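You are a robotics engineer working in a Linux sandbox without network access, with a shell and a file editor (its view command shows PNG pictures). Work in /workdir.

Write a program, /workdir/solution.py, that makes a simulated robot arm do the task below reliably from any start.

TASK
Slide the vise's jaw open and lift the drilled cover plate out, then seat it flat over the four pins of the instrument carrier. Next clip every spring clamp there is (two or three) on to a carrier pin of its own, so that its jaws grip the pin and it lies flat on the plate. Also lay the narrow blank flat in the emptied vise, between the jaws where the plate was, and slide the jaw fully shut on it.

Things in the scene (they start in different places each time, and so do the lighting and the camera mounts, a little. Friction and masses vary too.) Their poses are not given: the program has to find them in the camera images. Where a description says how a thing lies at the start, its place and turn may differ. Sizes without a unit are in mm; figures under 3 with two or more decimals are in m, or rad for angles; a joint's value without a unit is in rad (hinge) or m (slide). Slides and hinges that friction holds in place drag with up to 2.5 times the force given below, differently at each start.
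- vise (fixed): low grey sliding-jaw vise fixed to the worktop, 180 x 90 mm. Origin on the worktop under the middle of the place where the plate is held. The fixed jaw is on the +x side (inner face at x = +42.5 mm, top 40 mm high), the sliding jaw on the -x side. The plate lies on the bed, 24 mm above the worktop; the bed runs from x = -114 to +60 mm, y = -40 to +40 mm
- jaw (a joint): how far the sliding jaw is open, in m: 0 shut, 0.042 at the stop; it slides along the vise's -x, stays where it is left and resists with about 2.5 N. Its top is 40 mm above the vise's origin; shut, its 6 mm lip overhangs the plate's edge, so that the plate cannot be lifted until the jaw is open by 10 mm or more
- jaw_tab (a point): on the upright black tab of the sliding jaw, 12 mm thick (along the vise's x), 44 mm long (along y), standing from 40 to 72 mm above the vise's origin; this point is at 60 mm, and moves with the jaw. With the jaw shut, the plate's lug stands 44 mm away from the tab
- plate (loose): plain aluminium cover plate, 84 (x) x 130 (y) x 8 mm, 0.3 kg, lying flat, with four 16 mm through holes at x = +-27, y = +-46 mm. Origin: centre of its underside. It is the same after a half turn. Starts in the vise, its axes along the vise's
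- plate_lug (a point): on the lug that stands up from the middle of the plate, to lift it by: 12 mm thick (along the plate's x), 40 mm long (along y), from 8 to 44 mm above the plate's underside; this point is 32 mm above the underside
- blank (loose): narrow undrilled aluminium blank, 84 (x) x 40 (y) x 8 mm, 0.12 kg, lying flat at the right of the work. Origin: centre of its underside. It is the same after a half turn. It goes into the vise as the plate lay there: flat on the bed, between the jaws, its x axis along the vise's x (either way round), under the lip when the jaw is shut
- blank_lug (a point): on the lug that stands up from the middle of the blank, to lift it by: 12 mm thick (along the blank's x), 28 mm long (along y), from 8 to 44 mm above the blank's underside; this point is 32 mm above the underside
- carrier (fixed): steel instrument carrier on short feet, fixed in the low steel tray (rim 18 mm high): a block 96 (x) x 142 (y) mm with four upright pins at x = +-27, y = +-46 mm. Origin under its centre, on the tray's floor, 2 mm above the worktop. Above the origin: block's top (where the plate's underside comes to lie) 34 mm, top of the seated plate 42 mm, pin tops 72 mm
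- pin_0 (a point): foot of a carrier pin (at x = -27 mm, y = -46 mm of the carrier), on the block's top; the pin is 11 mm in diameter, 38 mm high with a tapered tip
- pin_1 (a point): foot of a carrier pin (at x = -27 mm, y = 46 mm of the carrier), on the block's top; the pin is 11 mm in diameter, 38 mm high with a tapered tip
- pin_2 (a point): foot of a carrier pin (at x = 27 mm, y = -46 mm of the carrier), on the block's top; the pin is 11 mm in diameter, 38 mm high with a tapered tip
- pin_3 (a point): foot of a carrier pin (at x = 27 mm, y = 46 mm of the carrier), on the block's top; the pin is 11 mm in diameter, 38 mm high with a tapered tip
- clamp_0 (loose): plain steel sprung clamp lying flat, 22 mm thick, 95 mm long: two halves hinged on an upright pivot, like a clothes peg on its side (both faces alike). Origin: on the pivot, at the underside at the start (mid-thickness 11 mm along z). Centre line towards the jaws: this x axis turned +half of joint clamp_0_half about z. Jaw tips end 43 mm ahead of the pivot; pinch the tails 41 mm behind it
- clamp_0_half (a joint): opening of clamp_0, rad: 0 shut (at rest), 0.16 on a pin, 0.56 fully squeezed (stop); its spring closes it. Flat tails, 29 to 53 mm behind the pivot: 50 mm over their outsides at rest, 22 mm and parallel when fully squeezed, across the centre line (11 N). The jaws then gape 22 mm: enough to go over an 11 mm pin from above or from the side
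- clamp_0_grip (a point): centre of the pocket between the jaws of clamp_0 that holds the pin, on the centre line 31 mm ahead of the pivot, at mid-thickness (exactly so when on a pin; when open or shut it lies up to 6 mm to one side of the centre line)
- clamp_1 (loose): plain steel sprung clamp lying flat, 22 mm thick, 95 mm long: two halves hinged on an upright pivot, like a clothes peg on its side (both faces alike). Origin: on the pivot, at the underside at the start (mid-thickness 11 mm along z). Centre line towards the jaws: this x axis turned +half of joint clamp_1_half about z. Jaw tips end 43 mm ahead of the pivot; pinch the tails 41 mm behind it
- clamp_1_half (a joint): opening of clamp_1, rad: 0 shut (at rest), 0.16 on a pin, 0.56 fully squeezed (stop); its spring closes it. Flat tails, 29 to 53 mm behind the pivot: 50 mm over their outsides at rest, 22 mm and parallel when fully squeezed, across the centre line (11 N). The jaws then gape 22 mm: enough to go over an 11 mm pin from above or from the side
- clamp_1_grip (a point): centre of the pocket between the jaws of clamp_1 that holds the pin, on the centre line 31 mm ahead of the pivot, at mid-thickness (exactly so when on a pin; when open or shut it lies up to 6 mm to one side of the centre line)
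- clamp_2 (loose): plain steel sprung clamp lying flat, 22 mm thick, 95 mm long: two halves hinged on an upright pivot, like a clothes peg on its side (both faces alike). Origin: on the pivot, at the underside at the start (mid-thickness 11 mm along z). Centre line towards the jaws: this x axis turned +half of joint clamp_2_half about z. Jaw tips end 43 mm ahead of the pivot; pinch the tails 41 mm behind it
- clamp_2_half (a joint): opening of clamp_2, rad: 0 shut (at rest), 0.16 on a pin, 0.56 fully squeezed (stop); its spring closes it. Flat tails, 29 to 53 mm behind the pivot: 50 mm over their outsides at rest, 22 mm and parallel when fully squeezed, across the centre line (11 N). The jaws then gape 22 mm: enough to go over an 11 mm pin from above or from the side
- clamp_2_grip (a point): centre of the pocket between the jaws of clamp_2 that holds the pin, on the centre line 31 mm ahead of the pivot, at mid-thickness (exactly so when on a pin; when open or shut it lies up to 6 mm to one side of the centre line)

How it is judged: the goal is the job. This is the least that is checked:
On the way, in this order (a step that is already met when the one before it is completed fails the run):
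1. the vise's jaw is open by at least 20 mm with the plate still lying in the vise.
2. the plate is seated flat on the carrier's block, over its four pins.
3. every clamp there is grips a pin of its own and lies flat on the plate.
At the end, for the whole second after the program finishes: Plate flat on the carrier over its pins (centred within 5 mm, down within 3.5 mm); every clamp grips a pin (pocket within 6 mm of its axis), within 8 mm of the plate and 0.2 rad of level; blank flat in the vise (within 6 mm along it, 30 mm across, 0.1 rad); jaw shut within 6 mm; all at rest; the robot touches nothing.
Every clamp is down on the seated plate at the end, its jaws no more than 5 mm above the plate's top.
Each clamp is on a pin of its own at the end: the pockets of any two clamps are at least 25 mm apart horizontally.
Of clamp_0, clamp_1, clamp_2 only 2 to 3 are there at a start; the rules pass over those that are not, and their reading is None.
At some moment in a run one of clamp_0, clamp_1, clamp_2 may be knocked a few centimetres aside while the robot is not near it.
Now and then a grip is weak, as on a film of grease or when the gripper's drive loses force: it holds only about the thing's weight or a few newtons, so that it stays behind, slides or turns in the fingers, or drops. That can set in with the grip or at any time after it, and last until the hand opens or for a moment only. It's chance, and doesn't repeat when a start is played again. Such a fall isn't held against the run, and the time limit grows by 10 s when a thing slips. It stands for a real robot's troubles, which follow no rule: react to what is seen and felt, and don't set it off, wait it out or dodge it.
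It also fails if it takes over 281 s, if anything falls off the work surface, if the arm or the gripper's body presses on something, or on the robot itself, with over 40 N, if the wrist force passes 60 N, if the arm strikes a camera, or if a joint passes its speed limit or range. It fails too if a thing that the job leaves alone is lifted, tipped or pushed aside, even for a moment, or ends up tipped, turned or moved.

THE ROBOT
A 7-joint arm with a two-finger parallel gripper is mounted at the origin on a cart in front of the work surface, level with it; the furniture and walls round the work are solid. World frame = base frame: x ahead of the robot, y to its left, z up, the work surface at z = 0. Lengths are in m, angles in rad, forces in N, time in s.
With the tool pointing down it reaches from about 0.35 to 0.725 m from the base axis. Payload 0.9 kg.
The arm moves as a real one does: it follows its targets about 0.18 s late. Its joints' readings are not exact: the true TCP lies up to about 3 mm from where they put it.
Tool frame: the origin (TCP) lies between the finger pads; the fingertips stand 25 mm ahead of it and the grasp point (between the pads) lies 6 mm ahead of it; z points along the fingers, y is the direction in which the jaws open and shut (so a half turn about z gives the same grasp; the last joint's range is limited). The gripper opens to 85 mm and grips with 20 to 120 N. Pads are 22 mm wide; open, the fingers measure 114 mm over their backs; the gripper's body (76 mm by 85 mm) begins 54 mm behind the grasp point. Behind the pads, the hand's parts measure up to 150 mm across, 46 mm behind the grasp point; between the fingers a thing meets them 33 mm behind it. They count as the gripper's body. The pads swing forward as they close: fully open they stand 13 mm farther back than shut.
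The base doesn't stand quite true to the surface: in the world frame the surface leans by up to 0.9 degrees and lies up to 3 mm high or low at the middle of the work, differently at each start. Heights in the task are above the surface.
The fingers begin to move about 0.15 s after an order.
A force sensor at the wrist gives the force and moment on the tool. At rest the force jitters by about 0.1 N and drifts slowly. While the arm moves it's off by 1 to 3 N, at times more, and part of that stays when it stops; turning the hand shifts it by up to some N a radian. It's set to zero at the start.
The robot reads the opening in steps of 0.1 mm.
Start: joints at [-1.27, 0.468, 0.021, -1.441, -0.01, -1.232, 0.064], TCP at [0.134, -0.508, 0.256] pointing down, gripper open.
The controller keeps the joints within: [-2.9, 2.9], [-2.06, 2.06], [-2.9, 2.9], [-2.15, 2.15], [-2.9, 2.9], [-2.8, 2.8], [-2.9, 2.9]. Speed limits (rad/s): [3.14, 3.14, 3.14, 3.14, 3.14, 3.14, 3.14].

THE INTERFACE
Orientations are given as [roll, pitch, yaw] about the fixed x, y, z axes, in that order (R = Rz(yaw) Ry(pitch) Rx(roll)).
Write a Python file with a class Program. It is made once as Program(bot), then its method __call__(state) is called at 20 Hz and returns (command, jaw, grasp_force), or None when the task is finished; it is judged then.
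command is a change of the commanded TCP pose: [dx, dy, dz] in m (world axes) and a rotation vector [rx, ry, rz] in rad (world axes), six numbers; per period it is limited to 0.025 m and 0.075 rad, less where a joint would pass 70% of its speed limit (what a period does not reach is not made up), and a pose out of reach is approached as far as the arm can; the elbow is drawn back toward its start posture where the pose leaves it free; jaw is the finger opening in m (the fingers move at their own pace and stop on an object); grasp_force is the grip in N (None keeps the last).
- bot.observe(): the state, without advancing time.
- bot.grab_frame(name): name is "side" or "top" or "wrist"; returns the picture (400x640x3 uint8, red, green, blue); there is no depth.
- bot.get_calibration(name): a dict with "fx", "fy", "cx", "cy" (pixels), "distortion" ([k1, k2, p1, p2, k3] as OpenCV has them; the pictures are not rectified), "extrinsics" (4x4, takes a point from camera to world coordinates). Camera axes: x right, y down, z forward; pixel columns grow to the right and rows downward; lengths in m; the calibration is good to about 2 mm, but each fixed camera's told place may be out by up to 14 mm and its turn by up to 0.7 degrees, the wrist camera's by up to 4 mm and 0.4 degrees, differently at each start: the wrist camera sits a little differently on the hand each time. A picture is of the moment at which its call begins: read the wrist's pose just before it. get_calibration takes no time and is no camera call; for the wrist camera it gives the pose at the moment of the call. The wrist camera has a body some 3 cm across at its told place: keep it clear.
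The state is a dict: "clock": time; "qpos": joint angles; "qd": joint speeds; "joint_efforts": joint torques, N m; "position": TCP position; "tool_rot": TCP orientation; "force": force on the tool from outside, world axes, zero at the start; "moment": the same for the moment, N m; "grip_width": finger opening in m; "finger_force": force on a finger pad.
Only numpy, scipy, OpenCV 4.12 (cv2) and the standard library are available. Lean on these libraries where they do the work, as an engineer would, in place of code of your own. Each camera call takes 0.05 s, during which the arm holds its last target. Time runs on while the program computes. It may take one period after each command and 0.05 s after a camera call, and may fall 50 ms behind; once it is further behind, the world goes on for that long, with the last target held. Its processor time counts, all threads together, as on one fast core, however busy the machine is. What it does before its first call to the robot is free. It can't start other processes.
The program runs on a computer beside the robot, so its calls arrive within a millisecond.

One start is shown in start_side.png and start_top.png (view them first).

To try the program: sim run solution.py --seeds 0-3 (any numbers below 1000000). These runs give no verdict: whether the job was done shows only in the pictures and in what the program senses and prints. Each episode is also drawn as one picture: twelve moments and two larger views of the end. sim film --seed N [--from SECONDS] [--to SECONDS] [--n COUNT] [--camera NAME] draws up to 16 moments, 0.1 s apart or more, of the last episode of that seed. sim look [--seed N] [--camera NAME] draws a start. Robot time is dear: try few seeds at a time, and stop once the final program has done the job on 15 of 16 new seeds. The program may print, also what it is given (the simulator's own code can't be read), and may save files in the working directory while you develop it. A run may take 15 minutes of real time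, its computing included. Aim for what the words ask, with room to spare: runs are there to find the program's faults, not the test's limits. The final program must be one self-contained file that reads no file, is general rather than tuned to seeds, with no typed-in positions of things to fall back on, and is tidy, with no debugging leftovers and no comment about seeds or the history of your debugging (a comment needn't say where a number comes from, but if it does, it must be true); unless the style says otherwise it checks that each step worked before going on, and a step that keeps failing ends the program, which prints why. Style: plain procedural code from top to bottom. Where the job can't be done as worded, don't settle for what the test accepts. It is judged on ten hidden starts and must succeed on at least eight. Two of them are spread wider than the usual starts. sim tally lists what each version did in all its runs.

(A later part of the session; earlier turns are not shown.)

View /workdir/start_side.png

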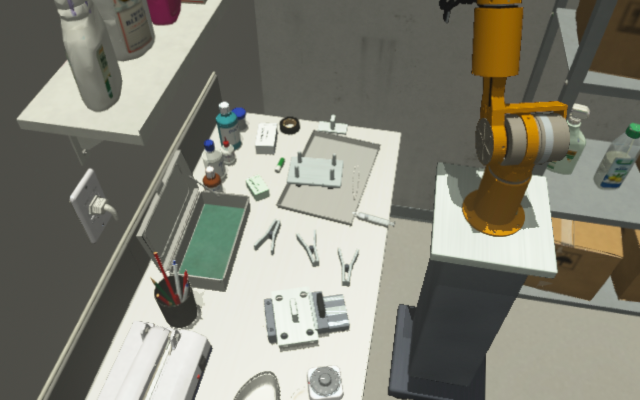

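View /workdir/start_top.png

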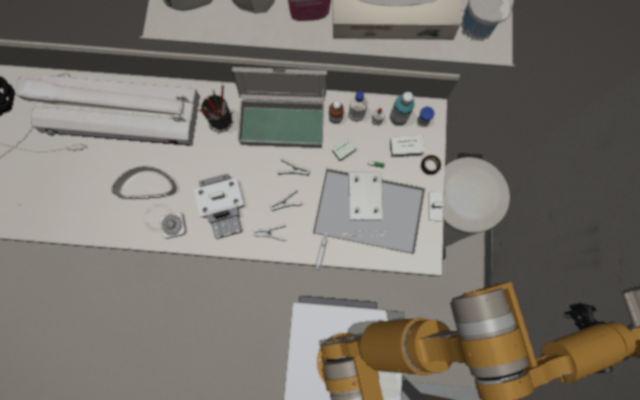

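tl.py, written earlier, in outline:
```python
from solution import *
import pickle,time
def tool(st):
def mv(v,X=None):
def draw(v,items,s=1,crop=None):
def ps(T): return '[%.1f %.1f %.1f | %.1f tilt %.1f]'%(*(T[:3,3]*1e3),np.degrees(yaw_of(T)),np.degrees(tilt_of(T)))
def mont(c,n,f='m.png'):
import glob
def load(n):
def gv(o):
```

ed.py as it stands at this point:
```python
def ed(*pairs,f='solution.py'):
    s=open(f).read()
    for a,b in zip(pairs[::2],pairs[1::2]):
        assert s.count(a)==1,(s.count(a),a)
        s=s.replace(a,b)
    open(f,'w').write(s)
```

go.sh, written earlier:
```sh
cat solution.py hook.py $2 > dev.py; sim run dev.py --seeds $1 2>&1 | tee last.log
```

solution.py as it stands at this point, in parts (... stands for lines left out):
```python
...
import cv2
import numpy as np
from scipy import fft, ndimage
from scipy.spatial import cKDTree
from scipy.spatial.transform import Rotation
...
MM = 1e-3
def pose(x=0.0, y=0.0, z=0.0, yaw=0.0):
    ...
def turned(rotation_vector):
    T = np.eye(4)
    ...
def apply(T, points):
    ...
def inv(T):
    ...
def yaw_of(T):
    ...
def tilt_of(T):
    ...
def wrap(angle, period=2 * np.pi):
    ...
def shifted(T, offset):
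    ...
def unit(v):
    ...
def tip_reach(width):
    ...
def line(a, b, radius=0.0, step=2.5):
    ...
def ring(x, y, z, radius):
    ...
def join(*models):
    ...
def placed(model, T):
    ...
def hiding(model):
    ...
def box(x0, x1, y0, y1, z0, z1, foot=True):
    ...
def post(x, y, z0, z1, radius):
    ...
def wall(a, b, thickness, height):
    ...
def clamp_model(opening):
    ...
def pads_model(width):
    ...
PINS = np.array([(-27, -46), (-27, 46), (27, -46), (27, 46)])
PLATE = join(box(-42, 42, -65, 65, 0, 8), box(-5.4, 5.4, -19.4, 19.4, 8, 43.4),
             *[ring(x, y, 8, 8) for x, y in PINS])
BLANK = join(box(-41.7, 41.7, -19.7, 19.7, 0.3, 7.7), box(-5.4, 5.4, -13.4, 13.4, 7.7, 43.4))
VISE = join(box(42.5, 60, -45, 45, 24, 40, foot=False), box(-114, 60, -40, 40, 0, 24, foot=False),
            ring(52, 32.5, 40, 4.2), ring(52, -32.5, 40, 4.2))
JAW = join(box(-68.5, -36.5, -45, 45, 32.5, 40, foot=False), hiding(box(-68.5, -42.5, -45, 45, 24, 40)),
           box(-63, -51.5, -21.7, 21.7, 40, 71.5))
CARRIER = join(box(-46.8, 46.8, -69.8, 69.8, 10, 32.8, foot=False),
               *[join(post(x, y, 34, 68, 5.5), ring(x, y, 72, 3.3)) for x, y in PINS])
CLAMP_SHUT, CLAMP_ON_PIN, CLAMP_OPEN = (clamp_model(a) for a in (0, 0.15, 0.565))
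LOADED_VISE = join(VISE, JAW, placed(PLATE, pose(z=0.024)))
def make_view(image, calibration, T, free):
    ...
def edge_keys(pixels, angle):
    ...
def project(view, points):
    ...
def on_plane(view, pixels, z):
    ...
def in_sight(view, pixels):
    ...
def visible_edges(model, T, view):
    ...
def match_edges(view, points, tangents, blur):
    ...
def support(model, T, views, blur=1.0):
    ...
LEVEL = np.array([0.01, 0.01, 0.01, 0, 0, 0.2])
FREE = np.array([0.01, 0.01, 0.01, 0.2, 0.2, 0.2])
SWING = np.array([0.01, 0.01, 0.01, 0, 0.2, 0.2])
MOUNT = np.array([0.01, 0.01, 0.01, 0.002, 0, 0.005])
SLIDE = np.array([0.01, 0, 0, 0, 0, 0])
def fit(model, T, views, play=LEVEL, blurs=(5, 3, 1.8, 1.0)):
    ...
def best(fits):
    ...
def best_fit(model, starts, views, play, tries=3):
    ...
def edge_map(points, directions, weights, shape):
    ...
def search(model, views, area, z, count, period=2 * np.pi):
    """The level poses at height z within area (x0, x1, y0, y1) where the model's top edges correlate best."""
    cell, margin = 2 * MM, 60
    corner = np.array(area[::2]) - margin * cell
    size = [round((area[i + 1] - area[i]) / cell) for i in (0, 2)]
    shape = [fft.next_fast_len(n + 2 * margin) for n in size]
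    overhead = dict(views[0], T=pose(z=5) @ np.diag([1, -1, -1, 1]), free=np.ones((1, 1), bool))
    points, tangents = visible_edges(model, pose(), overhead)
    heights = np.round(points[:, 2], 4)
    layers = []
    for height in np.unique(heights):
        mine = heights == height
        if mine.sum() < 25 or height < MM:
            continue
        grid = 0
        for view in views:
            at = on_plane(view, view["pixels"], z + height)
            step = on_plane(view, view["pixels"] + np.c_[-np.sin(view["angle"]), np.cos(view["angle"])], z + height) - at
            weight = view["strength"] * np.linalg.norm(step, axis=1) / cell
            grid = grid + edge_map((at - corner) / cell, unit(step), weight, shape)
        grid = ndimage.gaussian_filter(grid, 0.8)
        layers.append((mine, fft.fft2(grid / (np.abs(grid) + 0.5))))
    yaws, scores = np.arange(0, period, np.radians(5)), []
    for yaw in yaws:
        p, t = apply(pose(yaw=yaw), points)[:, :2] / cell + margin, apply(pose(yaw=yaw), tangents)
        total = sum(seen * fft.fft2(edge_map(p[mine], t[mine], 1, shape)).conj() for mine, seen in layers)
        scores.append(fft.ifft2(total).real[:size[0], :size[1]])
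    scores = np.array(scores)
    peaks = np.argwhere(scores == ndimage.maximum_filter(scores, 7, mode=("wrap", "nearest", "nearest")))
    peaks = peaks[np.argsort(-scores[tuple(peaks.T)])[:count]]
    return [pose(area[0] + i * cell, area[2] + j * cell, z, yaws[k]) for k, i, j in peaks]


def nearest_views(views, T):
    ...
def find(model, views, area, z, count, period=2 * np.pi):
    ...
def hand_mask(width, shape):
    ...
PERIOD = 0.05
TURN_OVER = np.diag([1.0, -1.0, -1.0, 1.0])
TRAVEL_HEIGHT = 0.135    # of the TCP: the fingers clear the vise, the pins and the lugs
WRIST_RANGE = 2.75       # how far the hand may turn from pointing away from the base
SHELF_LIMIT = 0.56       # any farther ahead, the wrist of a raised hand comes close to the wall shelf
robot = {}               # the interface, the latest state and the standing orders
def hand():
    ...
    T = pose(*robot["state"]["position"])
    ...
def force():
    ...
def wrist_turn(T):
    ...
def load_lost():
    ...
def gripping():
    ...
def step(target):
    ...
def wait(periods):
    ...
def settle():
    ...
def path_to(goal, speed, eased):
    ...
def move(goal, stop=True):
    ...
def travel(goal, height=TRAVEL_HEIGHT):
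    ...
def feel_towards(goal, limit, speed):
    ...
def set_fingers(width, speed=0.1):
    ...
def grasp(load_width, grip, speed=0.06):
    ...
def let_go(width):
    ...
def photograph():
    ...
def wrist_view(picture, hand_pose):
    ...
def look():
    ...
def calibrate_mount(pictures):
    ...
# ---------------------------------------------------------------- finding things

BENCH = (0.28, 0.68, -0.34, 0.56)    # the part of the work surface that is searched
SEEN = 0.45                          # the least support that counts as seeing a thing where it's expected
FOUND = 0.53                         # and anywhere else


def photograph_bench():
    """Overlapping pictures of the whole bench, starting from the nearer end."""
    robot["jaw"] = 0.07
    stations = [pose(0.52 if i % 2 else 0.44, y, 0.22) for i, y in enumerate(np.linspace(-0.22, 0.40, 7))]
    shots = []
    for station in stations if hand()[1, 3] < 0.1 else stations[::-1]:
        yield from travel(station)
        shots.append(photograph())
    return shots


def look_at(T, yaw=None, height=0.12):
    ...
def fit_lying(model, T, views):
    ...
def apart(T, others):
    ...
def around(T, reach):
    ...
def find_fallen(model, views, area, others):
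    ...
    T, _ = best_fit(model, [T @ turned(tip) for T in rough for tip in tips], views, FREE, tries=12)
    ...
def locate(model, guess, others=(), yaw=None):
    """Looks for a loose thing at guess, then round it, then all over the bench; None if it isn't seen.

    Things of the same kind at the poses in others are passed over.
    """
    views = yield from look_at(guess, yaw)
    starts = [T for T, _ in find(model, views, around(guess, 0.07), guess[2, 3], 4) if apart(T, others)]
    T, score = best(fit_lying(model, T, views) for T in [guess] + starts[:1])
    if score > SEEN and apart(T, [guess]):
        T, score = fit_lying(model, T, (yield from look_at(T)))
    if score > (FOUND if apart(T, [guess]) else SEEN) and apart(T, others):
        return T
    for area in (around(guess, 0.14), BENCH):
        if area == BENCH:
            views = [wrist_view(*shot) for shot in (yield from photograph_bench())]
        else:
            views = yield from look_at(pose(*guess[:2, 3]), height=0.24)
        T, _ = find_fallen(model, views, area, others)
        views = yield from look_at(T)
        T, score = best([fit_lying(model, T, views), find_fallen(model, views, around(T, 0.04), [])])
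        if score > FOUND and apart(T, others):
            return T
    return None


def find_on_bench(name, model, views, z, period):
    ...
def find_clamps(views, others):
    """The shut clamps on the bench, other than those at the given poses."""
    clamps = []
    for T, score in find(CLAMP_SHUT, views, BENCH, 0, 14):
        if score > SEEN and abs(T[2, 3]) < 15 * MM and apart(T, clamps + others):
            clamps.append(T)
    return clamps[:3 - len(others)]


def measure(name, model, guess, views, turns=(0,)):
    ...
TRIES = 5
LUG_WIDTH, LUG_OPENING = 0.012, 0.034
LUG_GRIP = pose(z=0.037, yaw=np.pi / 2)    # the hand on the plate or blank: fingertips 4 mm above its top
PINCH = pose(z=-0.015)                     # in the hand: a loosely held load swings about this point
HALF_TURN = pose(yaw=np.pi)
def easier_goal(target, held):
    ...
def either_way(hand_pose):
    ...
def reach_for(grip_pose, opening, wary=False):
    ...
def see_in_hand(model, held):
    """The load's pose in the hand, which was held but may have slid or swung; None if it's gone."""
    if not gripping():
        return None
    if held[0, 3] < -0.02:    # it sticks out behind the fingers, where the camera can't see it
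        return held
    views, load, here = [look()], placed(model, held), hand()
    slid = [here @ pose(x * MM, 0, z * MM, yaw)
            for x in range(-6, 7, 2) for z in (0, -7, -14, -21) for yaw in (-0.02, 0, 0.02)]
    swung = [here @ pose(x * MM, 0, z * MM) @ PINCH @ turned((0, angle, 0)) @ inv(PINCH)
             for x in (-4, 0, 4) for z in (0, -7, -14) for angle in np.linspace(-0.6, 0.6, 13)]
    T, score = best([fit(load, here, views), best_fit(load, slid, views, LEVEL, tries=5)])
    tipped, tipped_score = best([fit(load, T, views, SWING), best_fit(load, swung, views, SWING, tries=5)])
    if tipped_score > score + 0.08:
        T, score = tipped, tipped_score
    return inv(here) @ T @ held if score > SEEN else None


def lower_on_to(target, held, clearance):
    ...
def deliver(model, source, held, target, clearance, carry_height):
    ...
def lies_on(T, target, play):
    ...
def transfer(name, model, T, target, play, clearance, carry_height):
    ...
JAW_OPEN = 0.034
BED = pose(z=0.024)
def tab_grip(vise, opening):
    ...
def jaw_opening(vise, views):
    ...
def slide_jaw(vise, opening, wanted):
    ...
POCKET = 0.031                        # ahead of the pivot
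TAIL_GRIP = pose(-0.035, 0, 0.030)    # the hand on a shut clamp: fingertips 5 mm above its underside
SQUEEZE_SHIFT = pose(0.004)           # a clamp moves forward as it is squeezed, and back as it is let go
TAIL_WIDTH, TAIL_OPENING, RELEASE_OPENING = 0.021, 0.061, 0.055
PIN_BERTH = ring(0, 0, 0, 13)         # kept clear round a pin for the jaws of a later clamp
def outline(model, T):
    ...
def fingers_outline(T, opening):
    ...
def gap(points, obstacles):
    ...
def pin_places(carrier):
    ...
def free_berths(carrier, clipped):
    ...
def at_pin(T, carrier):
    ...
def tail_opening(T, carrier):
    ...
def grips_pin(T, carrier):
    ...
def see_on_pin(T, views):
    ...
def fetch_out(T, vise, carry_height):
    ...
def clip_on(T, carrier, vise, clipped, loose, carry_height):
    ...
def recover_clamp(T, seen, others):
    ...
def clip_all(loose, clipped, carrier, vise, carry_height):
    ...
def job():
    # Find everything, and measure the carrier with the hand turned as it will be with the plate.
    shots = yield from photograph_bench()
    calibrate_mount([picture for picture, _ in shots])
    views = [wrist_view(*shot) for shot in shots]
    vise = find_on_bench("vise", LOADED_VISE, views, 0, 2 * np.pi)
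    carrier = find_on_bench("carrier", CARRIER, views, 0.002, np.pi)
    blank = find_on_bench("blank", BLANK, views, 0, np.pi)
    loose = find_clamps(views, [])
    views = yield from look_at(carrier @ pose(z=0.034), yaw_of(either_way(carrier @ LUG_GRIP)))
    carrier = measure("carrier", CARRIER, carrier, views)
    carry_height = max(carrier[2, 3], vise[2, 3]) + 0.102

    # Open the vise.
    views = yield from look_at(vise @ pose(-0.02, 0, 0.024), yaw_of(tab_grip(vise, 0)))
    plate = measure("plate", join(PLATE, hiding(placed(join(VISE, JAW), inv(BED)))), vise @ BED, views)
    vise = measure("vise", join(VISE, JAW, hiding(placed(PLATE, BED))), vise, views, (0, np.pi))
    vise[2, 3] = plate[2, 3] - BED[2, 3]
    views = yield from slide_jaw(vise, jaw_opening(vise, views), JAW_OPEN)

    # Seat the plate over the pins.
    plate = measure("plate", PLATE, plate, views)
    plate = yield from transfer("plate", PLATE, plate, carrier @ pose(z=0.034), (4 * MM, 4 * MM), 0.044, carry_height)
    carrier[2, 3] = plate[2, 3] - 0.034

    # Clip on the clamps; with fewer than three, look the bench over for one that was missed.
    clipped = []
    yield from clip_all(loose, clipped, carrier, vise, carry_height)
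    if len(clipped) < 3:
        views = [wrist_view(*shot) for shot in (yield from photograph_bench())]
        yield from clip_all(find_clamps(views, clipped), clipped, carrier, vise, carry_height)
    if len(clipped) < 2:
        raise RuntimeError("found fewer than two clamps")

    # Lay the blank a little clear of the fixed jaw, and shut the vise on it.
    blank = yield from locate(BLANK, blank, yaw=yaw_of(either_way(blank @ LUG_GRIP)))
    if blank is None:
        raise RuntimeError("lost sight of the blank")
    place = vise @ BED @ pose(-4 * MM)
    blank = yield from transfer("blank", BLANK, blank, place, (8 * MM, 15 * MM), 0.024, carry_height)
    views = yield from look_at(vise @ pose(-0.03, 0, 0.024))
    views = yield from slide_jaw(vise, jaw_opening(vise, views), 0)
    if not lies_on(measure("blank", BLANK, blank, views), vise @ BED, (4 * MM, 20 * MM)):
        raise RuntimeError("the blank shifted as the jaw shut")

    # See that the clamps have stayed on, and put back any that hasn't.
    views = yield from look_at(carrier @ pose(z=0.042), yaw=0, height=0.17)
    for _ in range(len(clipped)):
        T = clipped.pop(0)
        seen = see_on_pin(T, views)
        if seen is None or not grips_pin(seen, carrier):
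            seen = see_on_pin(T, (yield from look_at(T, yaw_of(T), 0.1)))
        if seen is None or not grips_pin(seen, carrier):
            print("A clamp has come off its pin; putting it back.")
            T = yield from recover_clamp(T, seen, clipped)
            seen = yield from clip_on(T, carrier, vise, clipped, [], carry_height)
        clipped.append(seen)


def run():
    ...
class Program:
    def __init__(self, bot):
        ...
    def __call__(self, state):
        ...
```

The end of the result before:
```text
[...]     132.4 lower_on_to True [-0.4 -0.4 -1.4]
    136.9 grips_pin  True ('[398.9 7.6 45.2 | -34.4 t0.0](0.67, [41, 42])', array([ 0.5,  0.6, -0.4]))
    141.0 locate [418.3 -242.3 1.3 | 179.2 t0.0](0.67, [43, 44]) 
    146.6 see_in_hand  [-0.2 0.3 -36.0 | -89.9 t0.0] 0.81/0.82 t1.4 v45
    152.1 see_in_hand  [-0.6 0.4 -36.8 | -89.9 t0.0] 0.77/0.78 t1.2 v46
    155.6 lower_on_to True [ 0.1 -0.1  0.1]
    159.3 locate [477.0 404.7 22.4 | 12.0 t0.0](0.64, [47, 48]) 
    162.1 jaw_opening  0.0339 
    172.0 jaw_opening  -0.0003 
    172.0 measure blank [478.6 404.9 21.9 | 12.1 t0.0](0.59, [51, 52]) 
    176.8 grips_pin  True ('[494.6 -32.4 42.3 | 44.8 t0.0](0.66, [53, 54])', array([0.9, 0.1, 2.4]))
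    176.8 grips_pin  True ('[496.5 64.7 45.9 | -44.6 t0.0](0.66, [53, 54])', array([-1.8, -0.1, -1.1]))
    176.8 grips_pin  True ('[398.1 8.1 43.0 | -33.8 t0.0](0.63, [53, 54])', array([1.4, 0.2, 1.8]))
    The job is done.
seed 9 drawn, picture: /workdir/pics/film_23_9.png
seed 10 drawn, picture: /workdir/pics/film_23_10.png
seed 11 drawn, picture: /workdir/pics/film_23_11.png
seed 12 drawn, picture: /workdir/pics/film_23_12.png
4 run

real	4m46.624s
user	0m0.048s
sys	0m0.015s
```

```bash
cd /workdir; cat > a5.py <<'E'
from tl import *
V,S=load(53327);W=[gv(V[i]) for i in range(1,8)]
T=P(339.9,294.8,-1.8,167.2)
print([ps(x) for x in search(CLAMP_SHUT,W,BENCH,0,30)])
print(best_fit(CLAMP_SHUT,[T],W,LEVEL)[1],abs(S[:,13:]).max(0))
mont([draw(v,[(CLAMP_SHUT,T)]) for v in W[4:]],3)
X=inv(W[0]['hand'])@W[0]['T']
for st in ([pose(0.52 if i % 2 else 0.44, y, 0.22) for i, y in enumerate(np.linspace(-0.22, 0.40, 7))],
           [pose(0.53 if i % 2 else np.sqrt(max(.42**2-y*y,.35**2)), y, 0.22) for i, y in enumerate(np.linspace(-0.22, 0.44, 9))]):
  U=[dict(W[0],T=s@X) for s in st];print()
  for x in np.arange(.66,.27,-.03):print('%.2f'%x,*[sum(int(in_sight(v,project(v,np.array([[x,y,.025]])))[0]) for v in U) for y in np.arange(.56,-.33,-.03)])
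E
python3 a5.py
```

View /workdir/m.png

```text
['[484.0 292.0 0.0 | 35.0 tilt 0.0]', '[376.0 170.0 0.0 | -20.0 tilt 0.0]', '[460.0 28.0 0.0 | 180.0 tilt 0.0]', '[466.0 52.0 0.0 | 5.0 tilt 0.0]', '[452.0 16.0 0.0 | 180.0 tilt 0.0]', '[466.0 24.0 0.0 | 0.0 tilt 0.0]', '[442.0 52.0 0.0 | 175.0 tilt 0.0]', '[450.0 28.0 0.0 | 180.0 tilt 0.0]', '[444.0 -2.0 0.0 | 180.0 tilt 0.0]', '[494.0 52.0 0.0 | 0.0 tilt 0.0]', '[454.0 46.0 0.0 | 0.0 tilt 0.0]', '[494.0 -14.0 0.0 | 0.0 tilt 0.0]', '[494.0 44.0 0.0 | 0.0 tilt 0.0]', '[494.0 2.0 0.0 | 0.0 tilt 0.0]', '[490.0 20.0 0.0 | 180.0 tilt 0.0]', '[450.0 30.0 0.0 | 0.0 tilt 0.0]', '[466.0 -16.0 0.0 | -175.0 tilt 0.0]', '[356.0 -34.0 0.0 | 85.0 tilt 0.0]', '[476.0 -2.0 0.0 | 0.0 tilt 0.0]', '[460.0 -6.0 0.0 | 180.0 tilt 0.0]', '[466.0 46.0 0.0 | 175.0 tilt 0.0]', '[468.0 -16.0 0.0 | -5.0 tilt 0.0]', '[494.0 16.0 0.0 | 0.0 tilt 0.0]', '[476.0 -12.0 0.0 | 0.0 tilt 0.0]', '[362.0 -2.0 0.0 | 90.0 tilt 0.0]', '[478.0 52.0 0.0 | 5.0 tilt 0.0]', '[470.0 -6.0 0.0 | 180.0 tilt 0.0]', '[454.0 8.0 0.0 | 0.0 tilt 0.0]', '[356.0 34.0 0.0 | 90.0 tilt 0.0]', '[346.0 296.0 0.0 | 165.0 tilt 0.0]']
0.625412828017702 [1.27 0.88 0.75 2.09 0.53 1.25 2.23]

0.66 0 0 0 0 0 0 0 0 0 0 0 0 0 0 0 0 0 0 0 0 0 0 0 0 0 0 0 0 0 0
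0.63 0 0 0 0 0 0 0 0 0 0 0 0 0 0 0 0 0 0 0 0 0 0 1 1 1 1 1 1 1 2
0.60 0 0 0 0 0 0 0 0 0 0 0 0 0 0 0 0 0 0 0 0 0 0 1 1 1 1 1 1 1 2
0.57 0 0 0 0 0 0 0 0 0 0 0 0 0 0 0 0 0 0 0 0 0 0 1 1 1 1 1 1 2 2
0.54 0 0 0 0 0 0 0 0 0 0 0 0 0 0 0 0 0 0 1 1 1 2 2 2 2 3 3 3 4 4
0.51 0 0 0 0 0 0 0 0 0 0 0 0 0 0 0 0 0 0 1 1 1 2 2 2 2 3 3 3 4 4
0.48 0 0 0 0 0 0 0 0 0 0 0 0 0 0 0 0 0 0 1 1 1 2 2 2 2 3 3 3 4 4
0.45 0 0 0 0 0 0 0 0 0 0 0 0 0 0 0 0 0 0 1 1 2 2 2 2 2 3 3 4 4 4
0.42 0 0 0 0 0 0 0 0 0 0 0 0 0 0 0 0 0 1 1 1 2 2 2 2 3 3 2 3 4 4
0.39 0 0 0 0 0 0 0 0 0 0 0 0 0 0 0 0 0 1 1 1 2 2 2 2 3 2 2 3 4 4
0.36 0 0 0 0 0 0 0 0 0 0 0 0 0 0 0 0 0 1 1 1 2 2 2 1 2 2 3 4 4 4
0.33 0 0 0 0 0 0 0 0 0 0 0 0 0 0 0 0 0 1 1 2 2 1 0 0 2 2 3 4 3 1
0.30 0 0 0 0 0 0 0 0 0 0 0 0 0 0 0 0 1 1 1 2 1 0 0 1 2 2 3 3 2 1
0.27 0 0 0 0 0 0 0 0 0 0 0 0 0 0 0 0 1 1 0 0 0 0 0 1 2 2 1 1 1 0

0.66 0 0 0 0 0 0 0 0 0 0 0 0 0 0 0 0 0 0 0 0 0 0 0 0 0 0 0 0 0 0
0.63 0 0 0 0 0 0 0 0 0 0 0 0 0 0 0 0 0 0 0 0 1 1 1 1 1 2 2 2 2 2
0.60 0 0 0 0 0 0 0 0 0 0 0 0 0 0 0 0 0 0 0 0 1 1 1 1 1 2 2 2 2 2
0.57 0 0 0 0 0 0 0 0 0 0 0 0 0 0 0 0 0 0 0 1 1 1 1 1 1 2 2 2 2 2
0.54 0 0 0 0 0 0 0 0 0 0 0 0 0 0 0 0 0 0 0 1 1 1 1 1 1 2 2 2 2 2
0.51 0 0 0 0 0 0 0 0 0 0 0 0 0 0 0 0 0 0 0 1 1 1 1 1 2 2 2 2 3 3
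0.48 0 0 0 0 0 0 0 0 0 0 0 0 0 0 0 0 0 1 0 1 1 1 1 1 2 2 2 2 3 3
0.45 0 0 0 0 0 0 0 0 0 0 0 0 0 0 0 0 0 1 2 2 2 2 2 3 4 4 4 4 5 6
0.42 0 0 0 0 0 0 0 0 0 0 0 0 0 0 0 0 0 1 2 2 2 2 3 2 3 3 4 5 5 5
0.39 0 0 0 0 0 0 0 0 0 0 0 0 0 0 0 0 0 1 2 2 2 2 3 3 3 3 4 5 4 5
0.36 0 0 0 0 0 0 0 0 0 0 0 0 0 0 0 0 1 2 2 1 1 1 2 3 3 3 3 4 5 5
0.33 0 0 0 0 0 0 0 0 0 0 0 0 0 0 0 0 1 2 1 1 1 1 2 3 2 3 3 4 5 4
0.30 0 0 0 0 0 0 0 0 0 0 0 0 0 0 0 0 1 1 1 1 1 2 3 2 2 3 4 4 4 4
0.27 0 0 0 0 0 0 0 0 0 0 0 0 0 0 0 0 1 1 1 1 1 2 2 2 2 2 3 3 3 3
```

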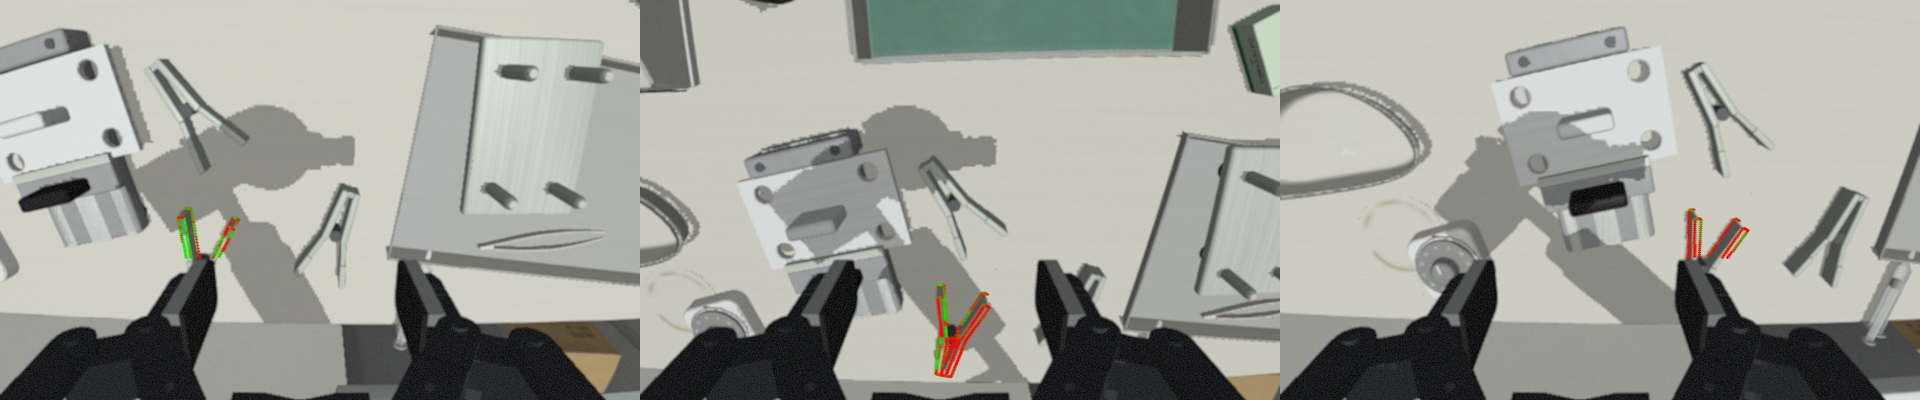

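```bash
cd /workdir; cp solution.py v1.py; python3 - <<'E'
from ed import ed
ed('''        grid = 0
        for view in views:''','''        grid, sightings = 0, 0
        for view in views:''',
'''            weight = view["strength"] * np.linalg.norm(step, axis=1) / cell
            grid = grid + edge_map((at - corner) / cell, unit(step), weight, shape)
        grid = ndimage.gaussian_filter(grid, 0.8)
        layers.append((mine, fft.fft2(grid / (np.abs(grid) + 0.5))))''','''            weight = view["strength"] ** 2 * np.linalg.norm(stride, axis=1) / cell
            grid = grid + edge_map((at - corner) / cell, unit(stride), weight, shape)
            sightings = sightings + in_sight(view, project(view, cells + (0, 0, z + height))).reshape(shape)
        grid = ndimage.gaussian_filter(grid / np.maximum(sightings, 1), 0.8)
        layers.append((mine, fft.fft2(grid / (np.abs(grid) + 0.3))))''',
'''            step = on_plane(view, view["pixels"] + np.c_[-np.sin(view["angle"]), np.cos(view["angle"])], z + height) - at
''','''            onward = view["pixels"] + np.c_[-np.sin(view["angle"]), np.cos(view["angle"])]
            stride = on_plane(view, onward, z + height) - at
''',
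'''    overhead = dict(''','''    cells = np.indices((*shape, 1)).reshape(3, -1).T * cell + (*corner, 0)
    overhead = dict(''',
'''    stations = [pose(0.52 if i % 2 else 0.44, y, 0.22) for i, y in enumerate(np.linspace(-0.22, 0.40, 7))]''',
'''    stations = [pose(0.52 if i % 2 else max(0.37, 0.44 - 0.25 * abs(y)), y, 0.22)
                for i, y in enumerate(np.linspace(-0.24, 0.46, 9))]''',
'tipped_score > score + 0.08','tipped_score > 1.2 * score',
'find(CLAMP_SHUT, views, BENCH, 0, 14)','find(CLAMP_SHUT, views, BENCH, 0, 20)')
E
cat > a6.py <<'E'
from tl import *
import sys,types
def mod(f):
    m=types.ModuleType('m');exec(open(f).read().replace("    return [pose(area[0] + i","    global SC;SC=scores[tuple(peaks.T)]\n    return [pose(area[0] + i"),m.__dict__);return m
for n in sys.argv[1:]:
  V,S=load(n);W=[gv(V[i]) for i in range(1,8)]
  for m in (mod('v1.py'),mod('solution.py')):
    t=time.time()
    for M,z,p in((LOADED_VISE,0,2),(CARRIER,.002,1),(BLANK,0,1),(CLAMP_SHUT,0,2)):
        r=m.search(M,W,BENCH,z,5 if M is CLAMP_SHUT else 2,p*np.pi);print(*['%d,%d:%d'%(*(T[:2,3]*1e3),s) for T,s in zip(r,m.SC)],end=' | ')
    print(round(time.time()-t,1))
E
OMP_NUM_THREADS=1 python3 a6.py 53327 59025 40045 37738
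```

```text
482,401:371 482,401:268 | 472,17:152 474,53:99 | 416,-242:87 428,-242:52 | 484,292:150 376,169:133 460,27:120 466,51:120 452,15:117 | 3.2
482,401:304 482,401:212 | 472,17:105 494,397:62 | 416,-242:73 428,-242:43 | 484,292:111 344,296:97 376,169:93 356,-34:75 366,-10:74 | 5.4
490,408:345 490,408:261 | 474,-4:143 474,37:93 | 456,-242:79 600,10:49 | 528,165:151 444,182:145 470,29:114 498,29:112 364,0:111 | 2.9
490,408:279 490,408:200 | 474,-4:97 502,403:58 | 456,-242:63 602,8:39 | 528,165:106 444,182:105 350,290:89 368,-6:72 378,-40:71 | 4.8
472,365:399 470,363:279 | 472,15:149 474,51:97 | 460,-238:78 526,55:48 | 518,247:154 400,194:138 466,-14:109 366,0:108 468,2:107 | 3.0
472,365:310 470,363:205 | 472,15:102 442,15:58 | 460,-238:61 626,74:33 | 518,247:115 400,194:102 516,391:75 356,-36:73 366,-2:72 | 5.3
440,426:333 438,426:225 | 460,-20:136 452,-112:85 | 412,-238:80 348,389:45 | 446,194:150 540,224:146 406,279:135 458,13:111 488,8:108 | 3.3
440,426:279 438,426:179 | 460,-20:92 450,428:62 | 412,-238:65 424,-236:37 | 446,194:108 542,222:108 408,277:94 358,-36:72 412,412:71 | 5.1
```

```bash
cd /workdir; python3 - <<'E'
from tl import *
mont([cv2.imread(f'pics/film_{n}.png')[780:1010,700:1100] for n in '7_1 7_3 23_9 23_10 23_11 23_12'.split()],3)
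cv2.imwrite('m.png',cv2.resize(cv2.imread('m.png'),None,fx=1.6,fy=1.6,interpolation=cv2.INTER_CUBIC))
E
```

View /workdir/m.png

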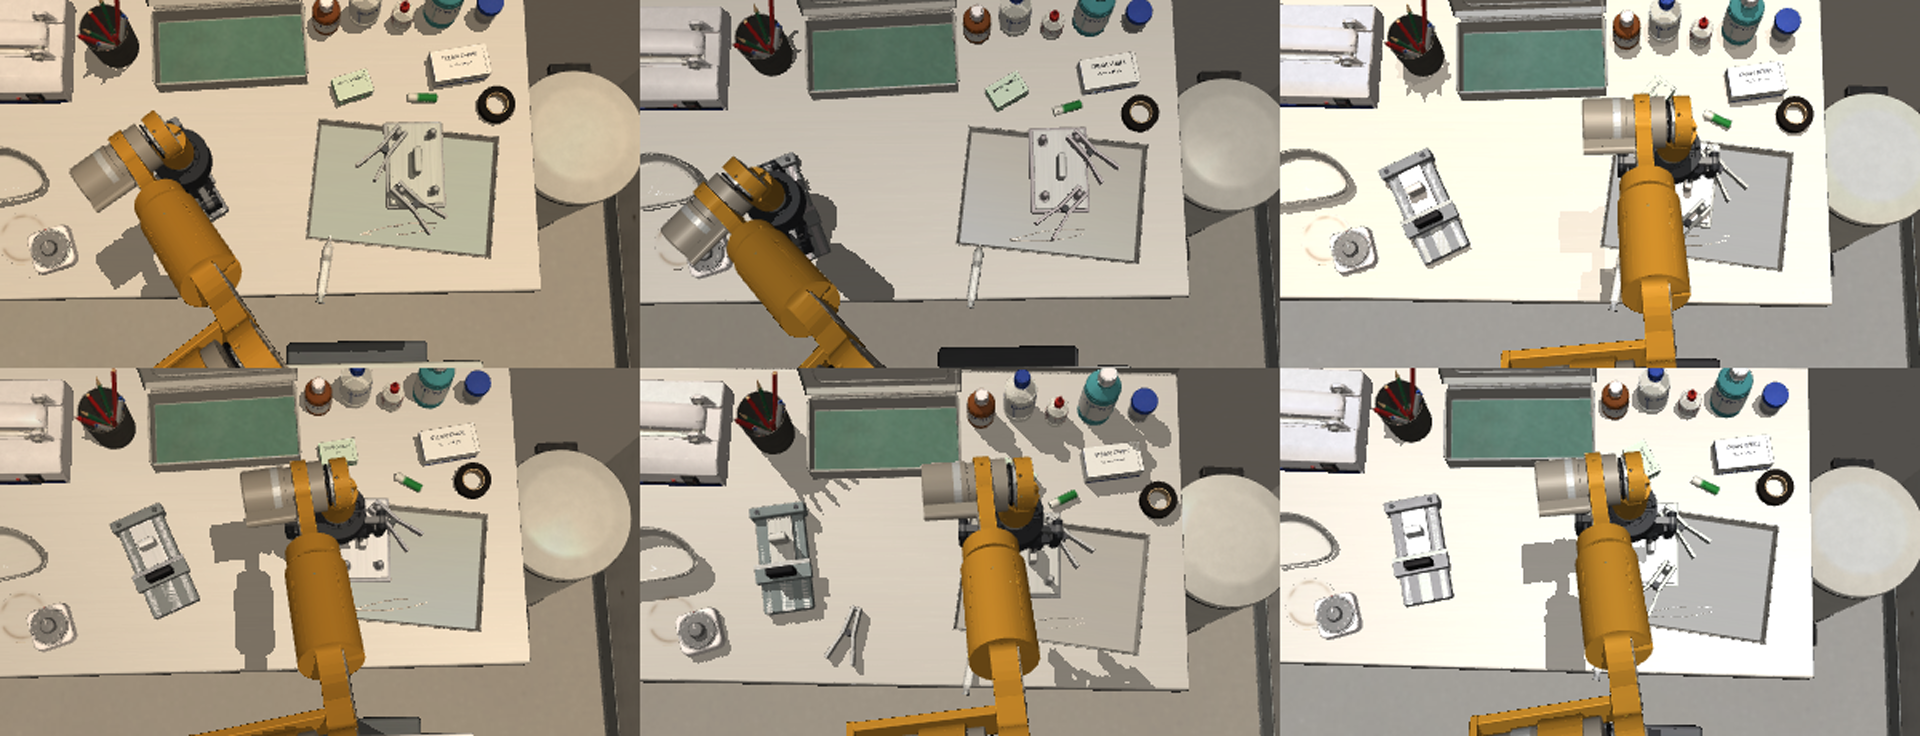

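```bash
cd /workdir; python3 - <<'E'
from ed import ed
ed('''def photograph_bench():
    """Overlapping pictures of the whole bench, starting from the nearer end."""''','''def photograph_bench(offset=0.0):
    """Overlapping pictures of the whole bench, from the nearer end; an offset changes what the fingers hide."""''',
'np.linspace(-0.24, 0.46, 9))','np.linspace(-0.24, 0.46, 9) + offset)',
'''(yield from photograph_bench())]
        yield from clip_all''','''(yield from photograph_bench(offset=0.04))]
        yield from clip_all''')
from tl import *
V,S=load(59025)
for ids in (range(1,8),range(30,37)):
    W=[gv(V[i]) for i in ids];print([(ps(T),round(float(s),2)) for T,s in find(CLAMP_SHUT,W,BENCH,0,20)[:5]])
X=inv(V[8]['hand'])@V[8]['T']
U=[dict(W[0],T=pose(0.52 if i % 2 else max(0.37, 0.44 - 0.25 * abs(y)), y, 0.22)@X) for i, y in enumerate(np.linspace(-0.24, 0.46, 9))]
for x in np.arange(.66,.27,-.03):print('%.2f'%x,*[sum(int(in_sight(v,project(v,np.array([[x,y,.025]])))[0]) for v in U) for y in np.arange(.56,-.33,-.03)])
E
awk 'length>120' solution.py; rm d/r*; sh go.sh 11-14 | grep -v -e calibr -e 'grasp True' -e lies_on..True -e grips_pin..True -e jaw_op -e measure| cut -c1-190
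```

```text
[('[343.0 290.4 -6.5 | -16.5 tilt 0.0]', 0.7), ('[526.9 166.9 -3.9 | -83.0 tilt 0.0]', 0.68), ('[441.2 182.4 -5.3 | -74.7 tilt 0.0]', 0.68), ('[346.0 -49.6 -25.7 | 87.5 tilt 0.0]', 0.37), ('[347.6 -22.6 -17.3 | 82.6 tilt 0.0]', 0.35)]
[('[343.0 290.5 -6.5 | -16.6 tilt 0.0]', 0.69), ('[346.5 -52.2 -24.9 | 87.9 tilt 0.0]', 0.37), ('[347.2 -22.6 -18.5 | 82.1 tilt 0.0]', 0.35), ('[487.3 -65.0 8.9 | 42.6 tilt 0.0]', 0.34), ('[354.8 -11.0 -21.3 | 90.0 tilt 0.0]', 0.33)]
0.66 0 0 0 0 0 0 0 0 0 0 0 0 0 0 0 0 0 0 0 0 0 0 0 0 0 0 0 0 0 0
0.63 1 1 1 1 2 2 2 2 2 2 3 3 3 3 3 2 3 3 3 3 3 2 2 2 2 2 2 1 1 1
0.60 1 1 1 1 2 2 2 2 2 2 3 3 3 3 3 3 3 3 3 3 3 2 2 2 2 2 2 1 1 1
0.57 1 1 1 1 2 2 2 2 2 2 3 3 3 3 3 3 3 3 3 3 3 3 2 2 2 2 2 1 1 1
0.54 1 1 1 1 2 2 2 3 3 4 4 4 4 5 5 6 5 5 5 5 5 5 4 4 3 3 3 3 2 2
0.51 1 1 1 2 2 2 2 3 3 4 4 4 4 5 5 6 5 5 5 6 6 6 5 4 3 3 3 3 2 2
0.48 2 3 3 4 4 4 4 5 5 6 6 6 5 6 6 7 7 6 5 6 6 6 5 5 4 4 4 4 3 3
0.45 2 3 3 4 4 4 4 5 5 6 6 6 7 6 6 7 7 6 5 6 6 6 6 5 5 4 4 4 4 3
0.42 2 3 2 3 4 4 5 5 5 4 5 6 7 6 6 5 6 6 7 6 5 4 5 5 5 4 4 3 3 3
0.39 2 3 3 3 4 4 5 4 5 4 5 5 7 5 6 5 6 6 7 5 5 4 5 4 5 4 4 3 3 2
0.36 2 2 3 3 4 3 4 4 5 4 5 4 5 4 5 5 6 5 5 4 4 4 5 5 4 3 4 3 3 3
0.33 2 2 3 2 3 3 4 5 5 3 4 4 4 6 5 3 5 4 3 4 4 3 5 5 3 3 3 2 3 3
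0.30 2 3 2 2 3 4 4 5 4 4 4 4 4 6 4 3 3 5 4 4 4 4 4 5 3 3 2 2 2 3
0.27 1 2 2 2 2 2 1 2 3 3 2 3 2 3 3 2 2 3 3 3 2 3 2 2 2 2 1 1 2 2
    outline = np.array([(108 * k - 10, 247 + 17 * k * k), (113 * k + 45, 247 + 17 * k * k), (60 + 140 * k, 300 + 25 * k),
seed 11: ran (173.62 s, 23.62 s of it while the program computed)
  peaks (forces smoothed over 0.04 s; joint_speed as a share of its limit): {'wrist_N': 28.63, 'joint_speed': 0.49}
  printed:
    LOG d/r59025.pkl
    15.8 find_on_bench vise [487.7 409.3 -6.0 | 9.3 t0.0](0.49, [8, 9]) 
    15.8 find_on_bench carrier [472.8 -4.2 -3.0 | 89.9 t0.0](0.67, [4, 3]) 
    15.8 find_on_bench blank [453.7 -243.0 -3.1 | 3.5 t0.0](0.65, [2, 1]) 
    15.8 find_clamps  [343.4 290.2 -6.8 | -16.4 t0.0](0.73, [7, 8]) [441.5 182.1 -5.3 | -74.9 t0.0](0.66, [6, 5]) [527.0 166.6 -5.2 | -83.0 t0.0](0.65, [6, 4]) 
    50.9 see_in_hand  [0.6 -0.2 -38.0 | -89.9 t0.0] 0.76/0.77 t0.3 v16
    54.6 see_in_hand  [0.6 -0.2 -38.2 | -90.0 t0.0] 0.73/0.73 t0.2 v17
    58.9 lower_on_to True [-0.3 -0.3  0.7]
    62.5 locate [472.9 -4.6 32.6 | -90.2 t0.0](0.63, [18, 19]) 
    66.1 locate [343.3 289.9 -6.6 | -16.1 t0.0](0.76, [20, 21]) 
    72.1 see_in_hand  [39.8 0.1 -28.1 | 0.2 t0.0] 0.69/0.70 t0.6 v22
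    75.3 see_in_hand  [39.9 0.3 -28.7 | 0.2 t0.0] 0.65/0.65 t0.2 v23
    79.6 lower_on_to True [ 0.1 -0.2  0.1]
    87.0 locate [526.5 166.9 -3.8 | -83.3 t0.0](0.71, [26, 27]) 
    93.6 see_in_hand  [39.2 -0.2 -30.6 | -0.0 t0.0] 0.68/0.68 t0.3 v28
    98.1 see_in_hand  [39.1 -0.1 -30.3 | -0.2 t0.0] 0.72/0.72 t0.0 v29
    102.2 lower_on_to True [ 0.3 -0.6 -0.2]
    111.2 locate [441.0 182.3 -4.8 | -74.9 t0.0](0.71, [32, 33]) 
    117.5 see_in_hand  [39.2 -0.2 -29.7 | -0.1 t0.0] 0.66/0.67 t0.1 v34
    121.6 see_in_hand  [39.1 -0.1 -29.4 | -0.4 t0.0] 0.69/0.69 t0.1 v35
    125.7 lower_on_to True [-0.1 -0.7 -0.7]
    134.8 locate [454.2 -241.9 -2.3 | 3.8 t0.0](0.65, [38, 39]) 
    140.5 see_in_hand  [0.3 -0.3 -35.9 | 90.2 t0.0] 0.81/0.84 t1.6 v40
    145.8 see_in_hand  [0.2 -0.0 -36.6 | 90.1 t0.0] 0.81/0.85 t1.4 v41
    149.2 lower_on_to True [ 0.1 -0.1  0.8]
    153.0 locate [486.1 403.3 18.7 | 8.6 t0.0](0.63, [42, 43]) 
    The job is done.
seed 12: ran (176.28 s, 25.43 s of it while the program computed)
  peaks (forces smoothed over 0.04 s; joint_speed as a share of its limit): {'wrist_N': 28.12, 'joint_speed': 0.57}
  printed:
    LOG d/r53327.pkl
    15.8 find_on_bench vise [479.3 403.6 -4.1 | 11.6 t0.0](0.48, [8, 9]) 
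    15.8 find_on_bench carrier [471.4 17.3 1.2 | 89.8 t0.0](0.69, [4, 3]) 
    15.8 find_on_bench blank [417.1 -242.2 0.3 | -1.3 t0.0](0.68, [1, 2]) 
    15.8 find_clamps  [483.8 292.8 -2.3 | 34.0 t0.0](0.67, [8, 6]) [374.3 170.5 -2.1 | -17.4 t0.0](0.65, [5, 6]) [339.0 295.8 -5.8 | 167.5 t0.0](0.62, [7, 8]) 
    51.7 see_in_hand  [0.8 -0.1 -38.5 | -90.0 t0.0] 0.69/0.70 t0.8 v16
    55.5 see_in_hand  [0.8 -0.2 -38.4 | -90.1 t0.0] 0.71/0.72 t0.8 v17
    59.6 lower_on_to True [-0.4 -0.1  7.2]
    63.1 locate [471.5 17.1 36.8 | -90.4 t0.0](0.58, [18, 19]) 
    66.5 locate [379.0 170.8 0.1 | -15.1 t0.0](0.7, [20, 21]) 
    72.6 see_in_hand  [38.6 -0.0 -31.5 | 0.3 t0.0] 0.68/0.68 t0.9 v22
    76.0 see_in_hand  [38.4 0.2 -32.4 | -0.2 t0.0] 0.68/0.71 t1.3 v23
    80.1 lower_on_to True [ 0.  -0.5 -0.7]
    87.3 locate [483.8 292.3 -0.9 | 34.2 t0.0](0.71, [26, 27]) 
    93.7 see_in_hand  [39.3 0.5 -31.1 | -0.1 t0.0] 0.68/0.68 t0.6 v28
    97.2 see_in_hand  [39.4 0.2 -30.7 | 0.4 t0.0] 0.67/0.67 t0.4 v29
    101.2 lower_on_to True [ 0.1  0.  -0.8]
    112.1 locate [339.9 294.9 -2.1 | 167.2 t0.0](0.71, [32, 33]) 
    118.6 see_in_hand  [39.7 -0.3 -32.1 | -0.3 t0.0] 0.72/0.72 t0.4 v34
    124.4 see_in_hand  [39.7 -0.3 -31.9 | -0.5 t0.0] 0.67/0.67 t0.6 v35
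    128.5 lower_on_to True [-0.5 -0.4 -1.3]
    137.1 locate [418.3 -242.2 1.3 | 179.1 t0.0](0.68, [38, 39]) 
    142.8 see_in_hand  [-0.1 0.3 -36.1 | -89.9 t0.0] 0.80/0.83 t1.4 v40
    148.2 see_in_hand  [-0.5 0.4 -37.0 | -89.9 t0.0] 0.75/0.78 t1.3 v41
    151.7 lower_on_to True [ 0.1 -0.1  0.1]
    155.5 locate [477.0 404.7 22.3 | 12.1 t0.0](0.64, [42, 43]) 
    The job is done.
seed 13: ran (176.21 s, 24.26 s of it while the program computed)
  peaks (forces smoothed over 0.04 s; joint_speed as a share of its limit): {'wrist_N': 23.35, 'joint_speed': 0.38}
  printed:
    LOG d/r41397.pkl
    15.8 find_on_bench vise [473.6 337.2 -1.1 | 14.3 t0.0](0.53, [8, 6]) 
    15.8 find_on_bench carrier [473.3 28.0 -0.8 | 94.7 t0.0](0.67, [4, 5]) 
    15.8 find_on_bench blank [417.1 -241.6 -3.9 | -1.4 t0.0](0.71, [1, 2]) 
    15.8 find_clamps  [532.9 147.4 -3.1 | -179.2 t0.0](0.66, [6, 4]) [442.2 224.9 -2.7 | 167.1 t0.0](0.61, [6, 7]) 
    51.1 see_in_hand  [0.1 0.0 -37.7 | -90.0 t0.0] 0.70/0.71 t0.5 v16
    54.8 see_in_hand  [0.1 -0.0 -37.8 | -90.0 t0.0] 0.67/0.67 t0.4 v17
    59.5 lower_on_to True [ 0.4 -0.4 -1.4]
    63.0 locate [473.5 27.1 33.7 | 94.9 t0.0](0.66, [18, 19]) 
    69.4 locate [531.1 151.0 -2.7 | -178.6 t0.0](0.63, [20, 21]) 
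    78.8 see_in_hand  [-39.0 -0.0 -30.0 | -180.0 t0.0] 0.27/0.21 t0.0 v21
    82.9 see_in_hand  [-39.0 -0.0 -30.0 | -180.0 t0.0] 0.27/0.21 t0.0 v21
    86.5 lower_on_to True [ 0.2 -0.1  0.5]
    94.4 locate [440.2 225.2 -0.9 | 167.2 t0.0](0.64, [24, 25]) 
    100.4 see_in_hand  [39.3 0.2 -31.0 | -0.2 t0.0] 0.66/0.67 t0.8 v26
    104.7 see_in_hand  [39.3 0.1 -31.1 | -0.1 t0.0] 0.71/0.71 t0.8 v27
    109.0 lower_on_to True [ 0.2 -0.6 -0.9]
    128.1 find_clamps   
    137.2 locate [416.6 -241.5 -3.1 | -1.7 t0.0](0.64, [39, 40]) 
    143.0 see_in_hand  [-0.5 -0.2 -36.9 | 90.0 t0.0] 0.77/0.78 t1.2 v41
    148.6 see_in_hand  [-0.1 -0.2 -36.1 | 89.8 t0.0] 0.74/0.75 t0.8 v42
    152.0 lower_on_to True [ 0.2 -0.1  1.1]
    155.9 locate [471.2 331.1 23.9 | -165.6 t0.0](0.63, [43, 44]) 
    The job is done.
seed 14: ran (185.17 s, 29.88 s of it while the program computed)
  peaks (forces smoothed over 0.04 s; joint_speed as a share of its limit): {'wrist_N': 27.13, 'joint_speed': 0.51}
  printed:
    LOG d/r58489.pkl
    15.8 find_on_bench vise [503.8 365.9 -3.7 | 28.2 t0.0](0.57, [8, 6]) 
    15.8 find_on_bench carrier [464.8 -8.1 -0.1 | 82.2 t0.0](0.68, [4, 3]) 
    15.8 find_on_bench blank [452.7 -238.9 -0.1 | -0.6 t0.0](0.61, [2, 1]) 
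    15.8 find_clamps  [451.7 183.2 -2.6 | 92.9 t0.0](0.62, [6, 5]) [370.6 204.8 -5.3 | -91.4 t0.0](0.62, [7, 5]) [522.8 163.0 -2.7 | -97.2 t0.0](0.59, [6, 4]) 
    56.9 see_in_hand  [0.7 -0.0 -38.5 | -90.0 t0.0] 0.74/0.75 t0.6 v16
    61.1 see_in_hand  [0.5 -0.1 -38.4 | -90.2 t0.0] 0.64/0.65 t0.6 v17
    65.5 lower_on_to True [-0.4 -0.2  0.8]
    69.1 locate [464.6 -8.8 35.0 | 82.2 t0.0](0.6, [18, 19]) 
    74.0 locate [370.7 203.8 -2.7 | -91.2 t0.0](0.7, [20, 21]) 
    80.5 see_in_hand  [39.1 -0.3 -31.0 | -0.6 t0.0] 0.66/0.67 t0.0 v22
    85.0 see_in_hand  [39.1 -0.1 -30.9 | -0.3 t0.0] 0.71/0.71 t0.4 v23
    89.1 lower_on_to True [-0.  -0.6 -0.6]
    98.4 locate [521.8 162.4 -0.6 | -97.0 t0.0](0.68, [26, 27]) 
    104.9 see_in_hand  [38.7 -0.4 -31.5 | -0.8 t0.0] 0.67/0.67 t0.1 v28
    107.7 see_in_hand  [38.7 -0.1 -30.5 | -0.6 t0.0] 0.66/0.66 t0.3 v29
    111.8 lower_on_to True [-0.2 -0.1 -0.3]
    121.7 locate [450.8 183.4 -0.9 | 92.7 t0.0](0.69, [32, 33]) 
    128.1 see_in_hand  [40.1 0.3 -32.7 | -0.1 t0.0] 0.70/0.70 t0.3 v34
    132.7 see_in_hand  [40.0 0.1 -33.2 | -0.5 t0.0] 0.64/0.64 t0.2 v35
    136.4 lower_on_to True [-0.3 -0.  -2.1]
    145.1 locate [453.1 -239.2 1.1 | -0.1 t0.0](0.68, [38, 39]) 
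    150.9 see_in_hand  [-0.2 0.1 -37.2 | 90.0 t0.0] 0.81/0.83 t0.9 v40
    156.6 see_in_hand  [-0.3 0.4 -37.5 | 90.2 t0.0] 0.75/0.78 t0.9 v41
    160.1 lower_on_to True [ 0.1 -0.1  0.8]
    163.9 locate [501.6 364.1 22.1 | -152.3 t0.0](0.64, [42, 43]) 
    The job is done.
seed 11 drawn, picture: /workdir/pics/film_27_11.png
seed 12 drawn, picture: /workdir/pics/film_27_12.png
seed 13 drawn, picture: /workdir/pics/film_27_13.png
seed 14 drawn, picture: /workdir/pics/film_27_14.png
4 run
```

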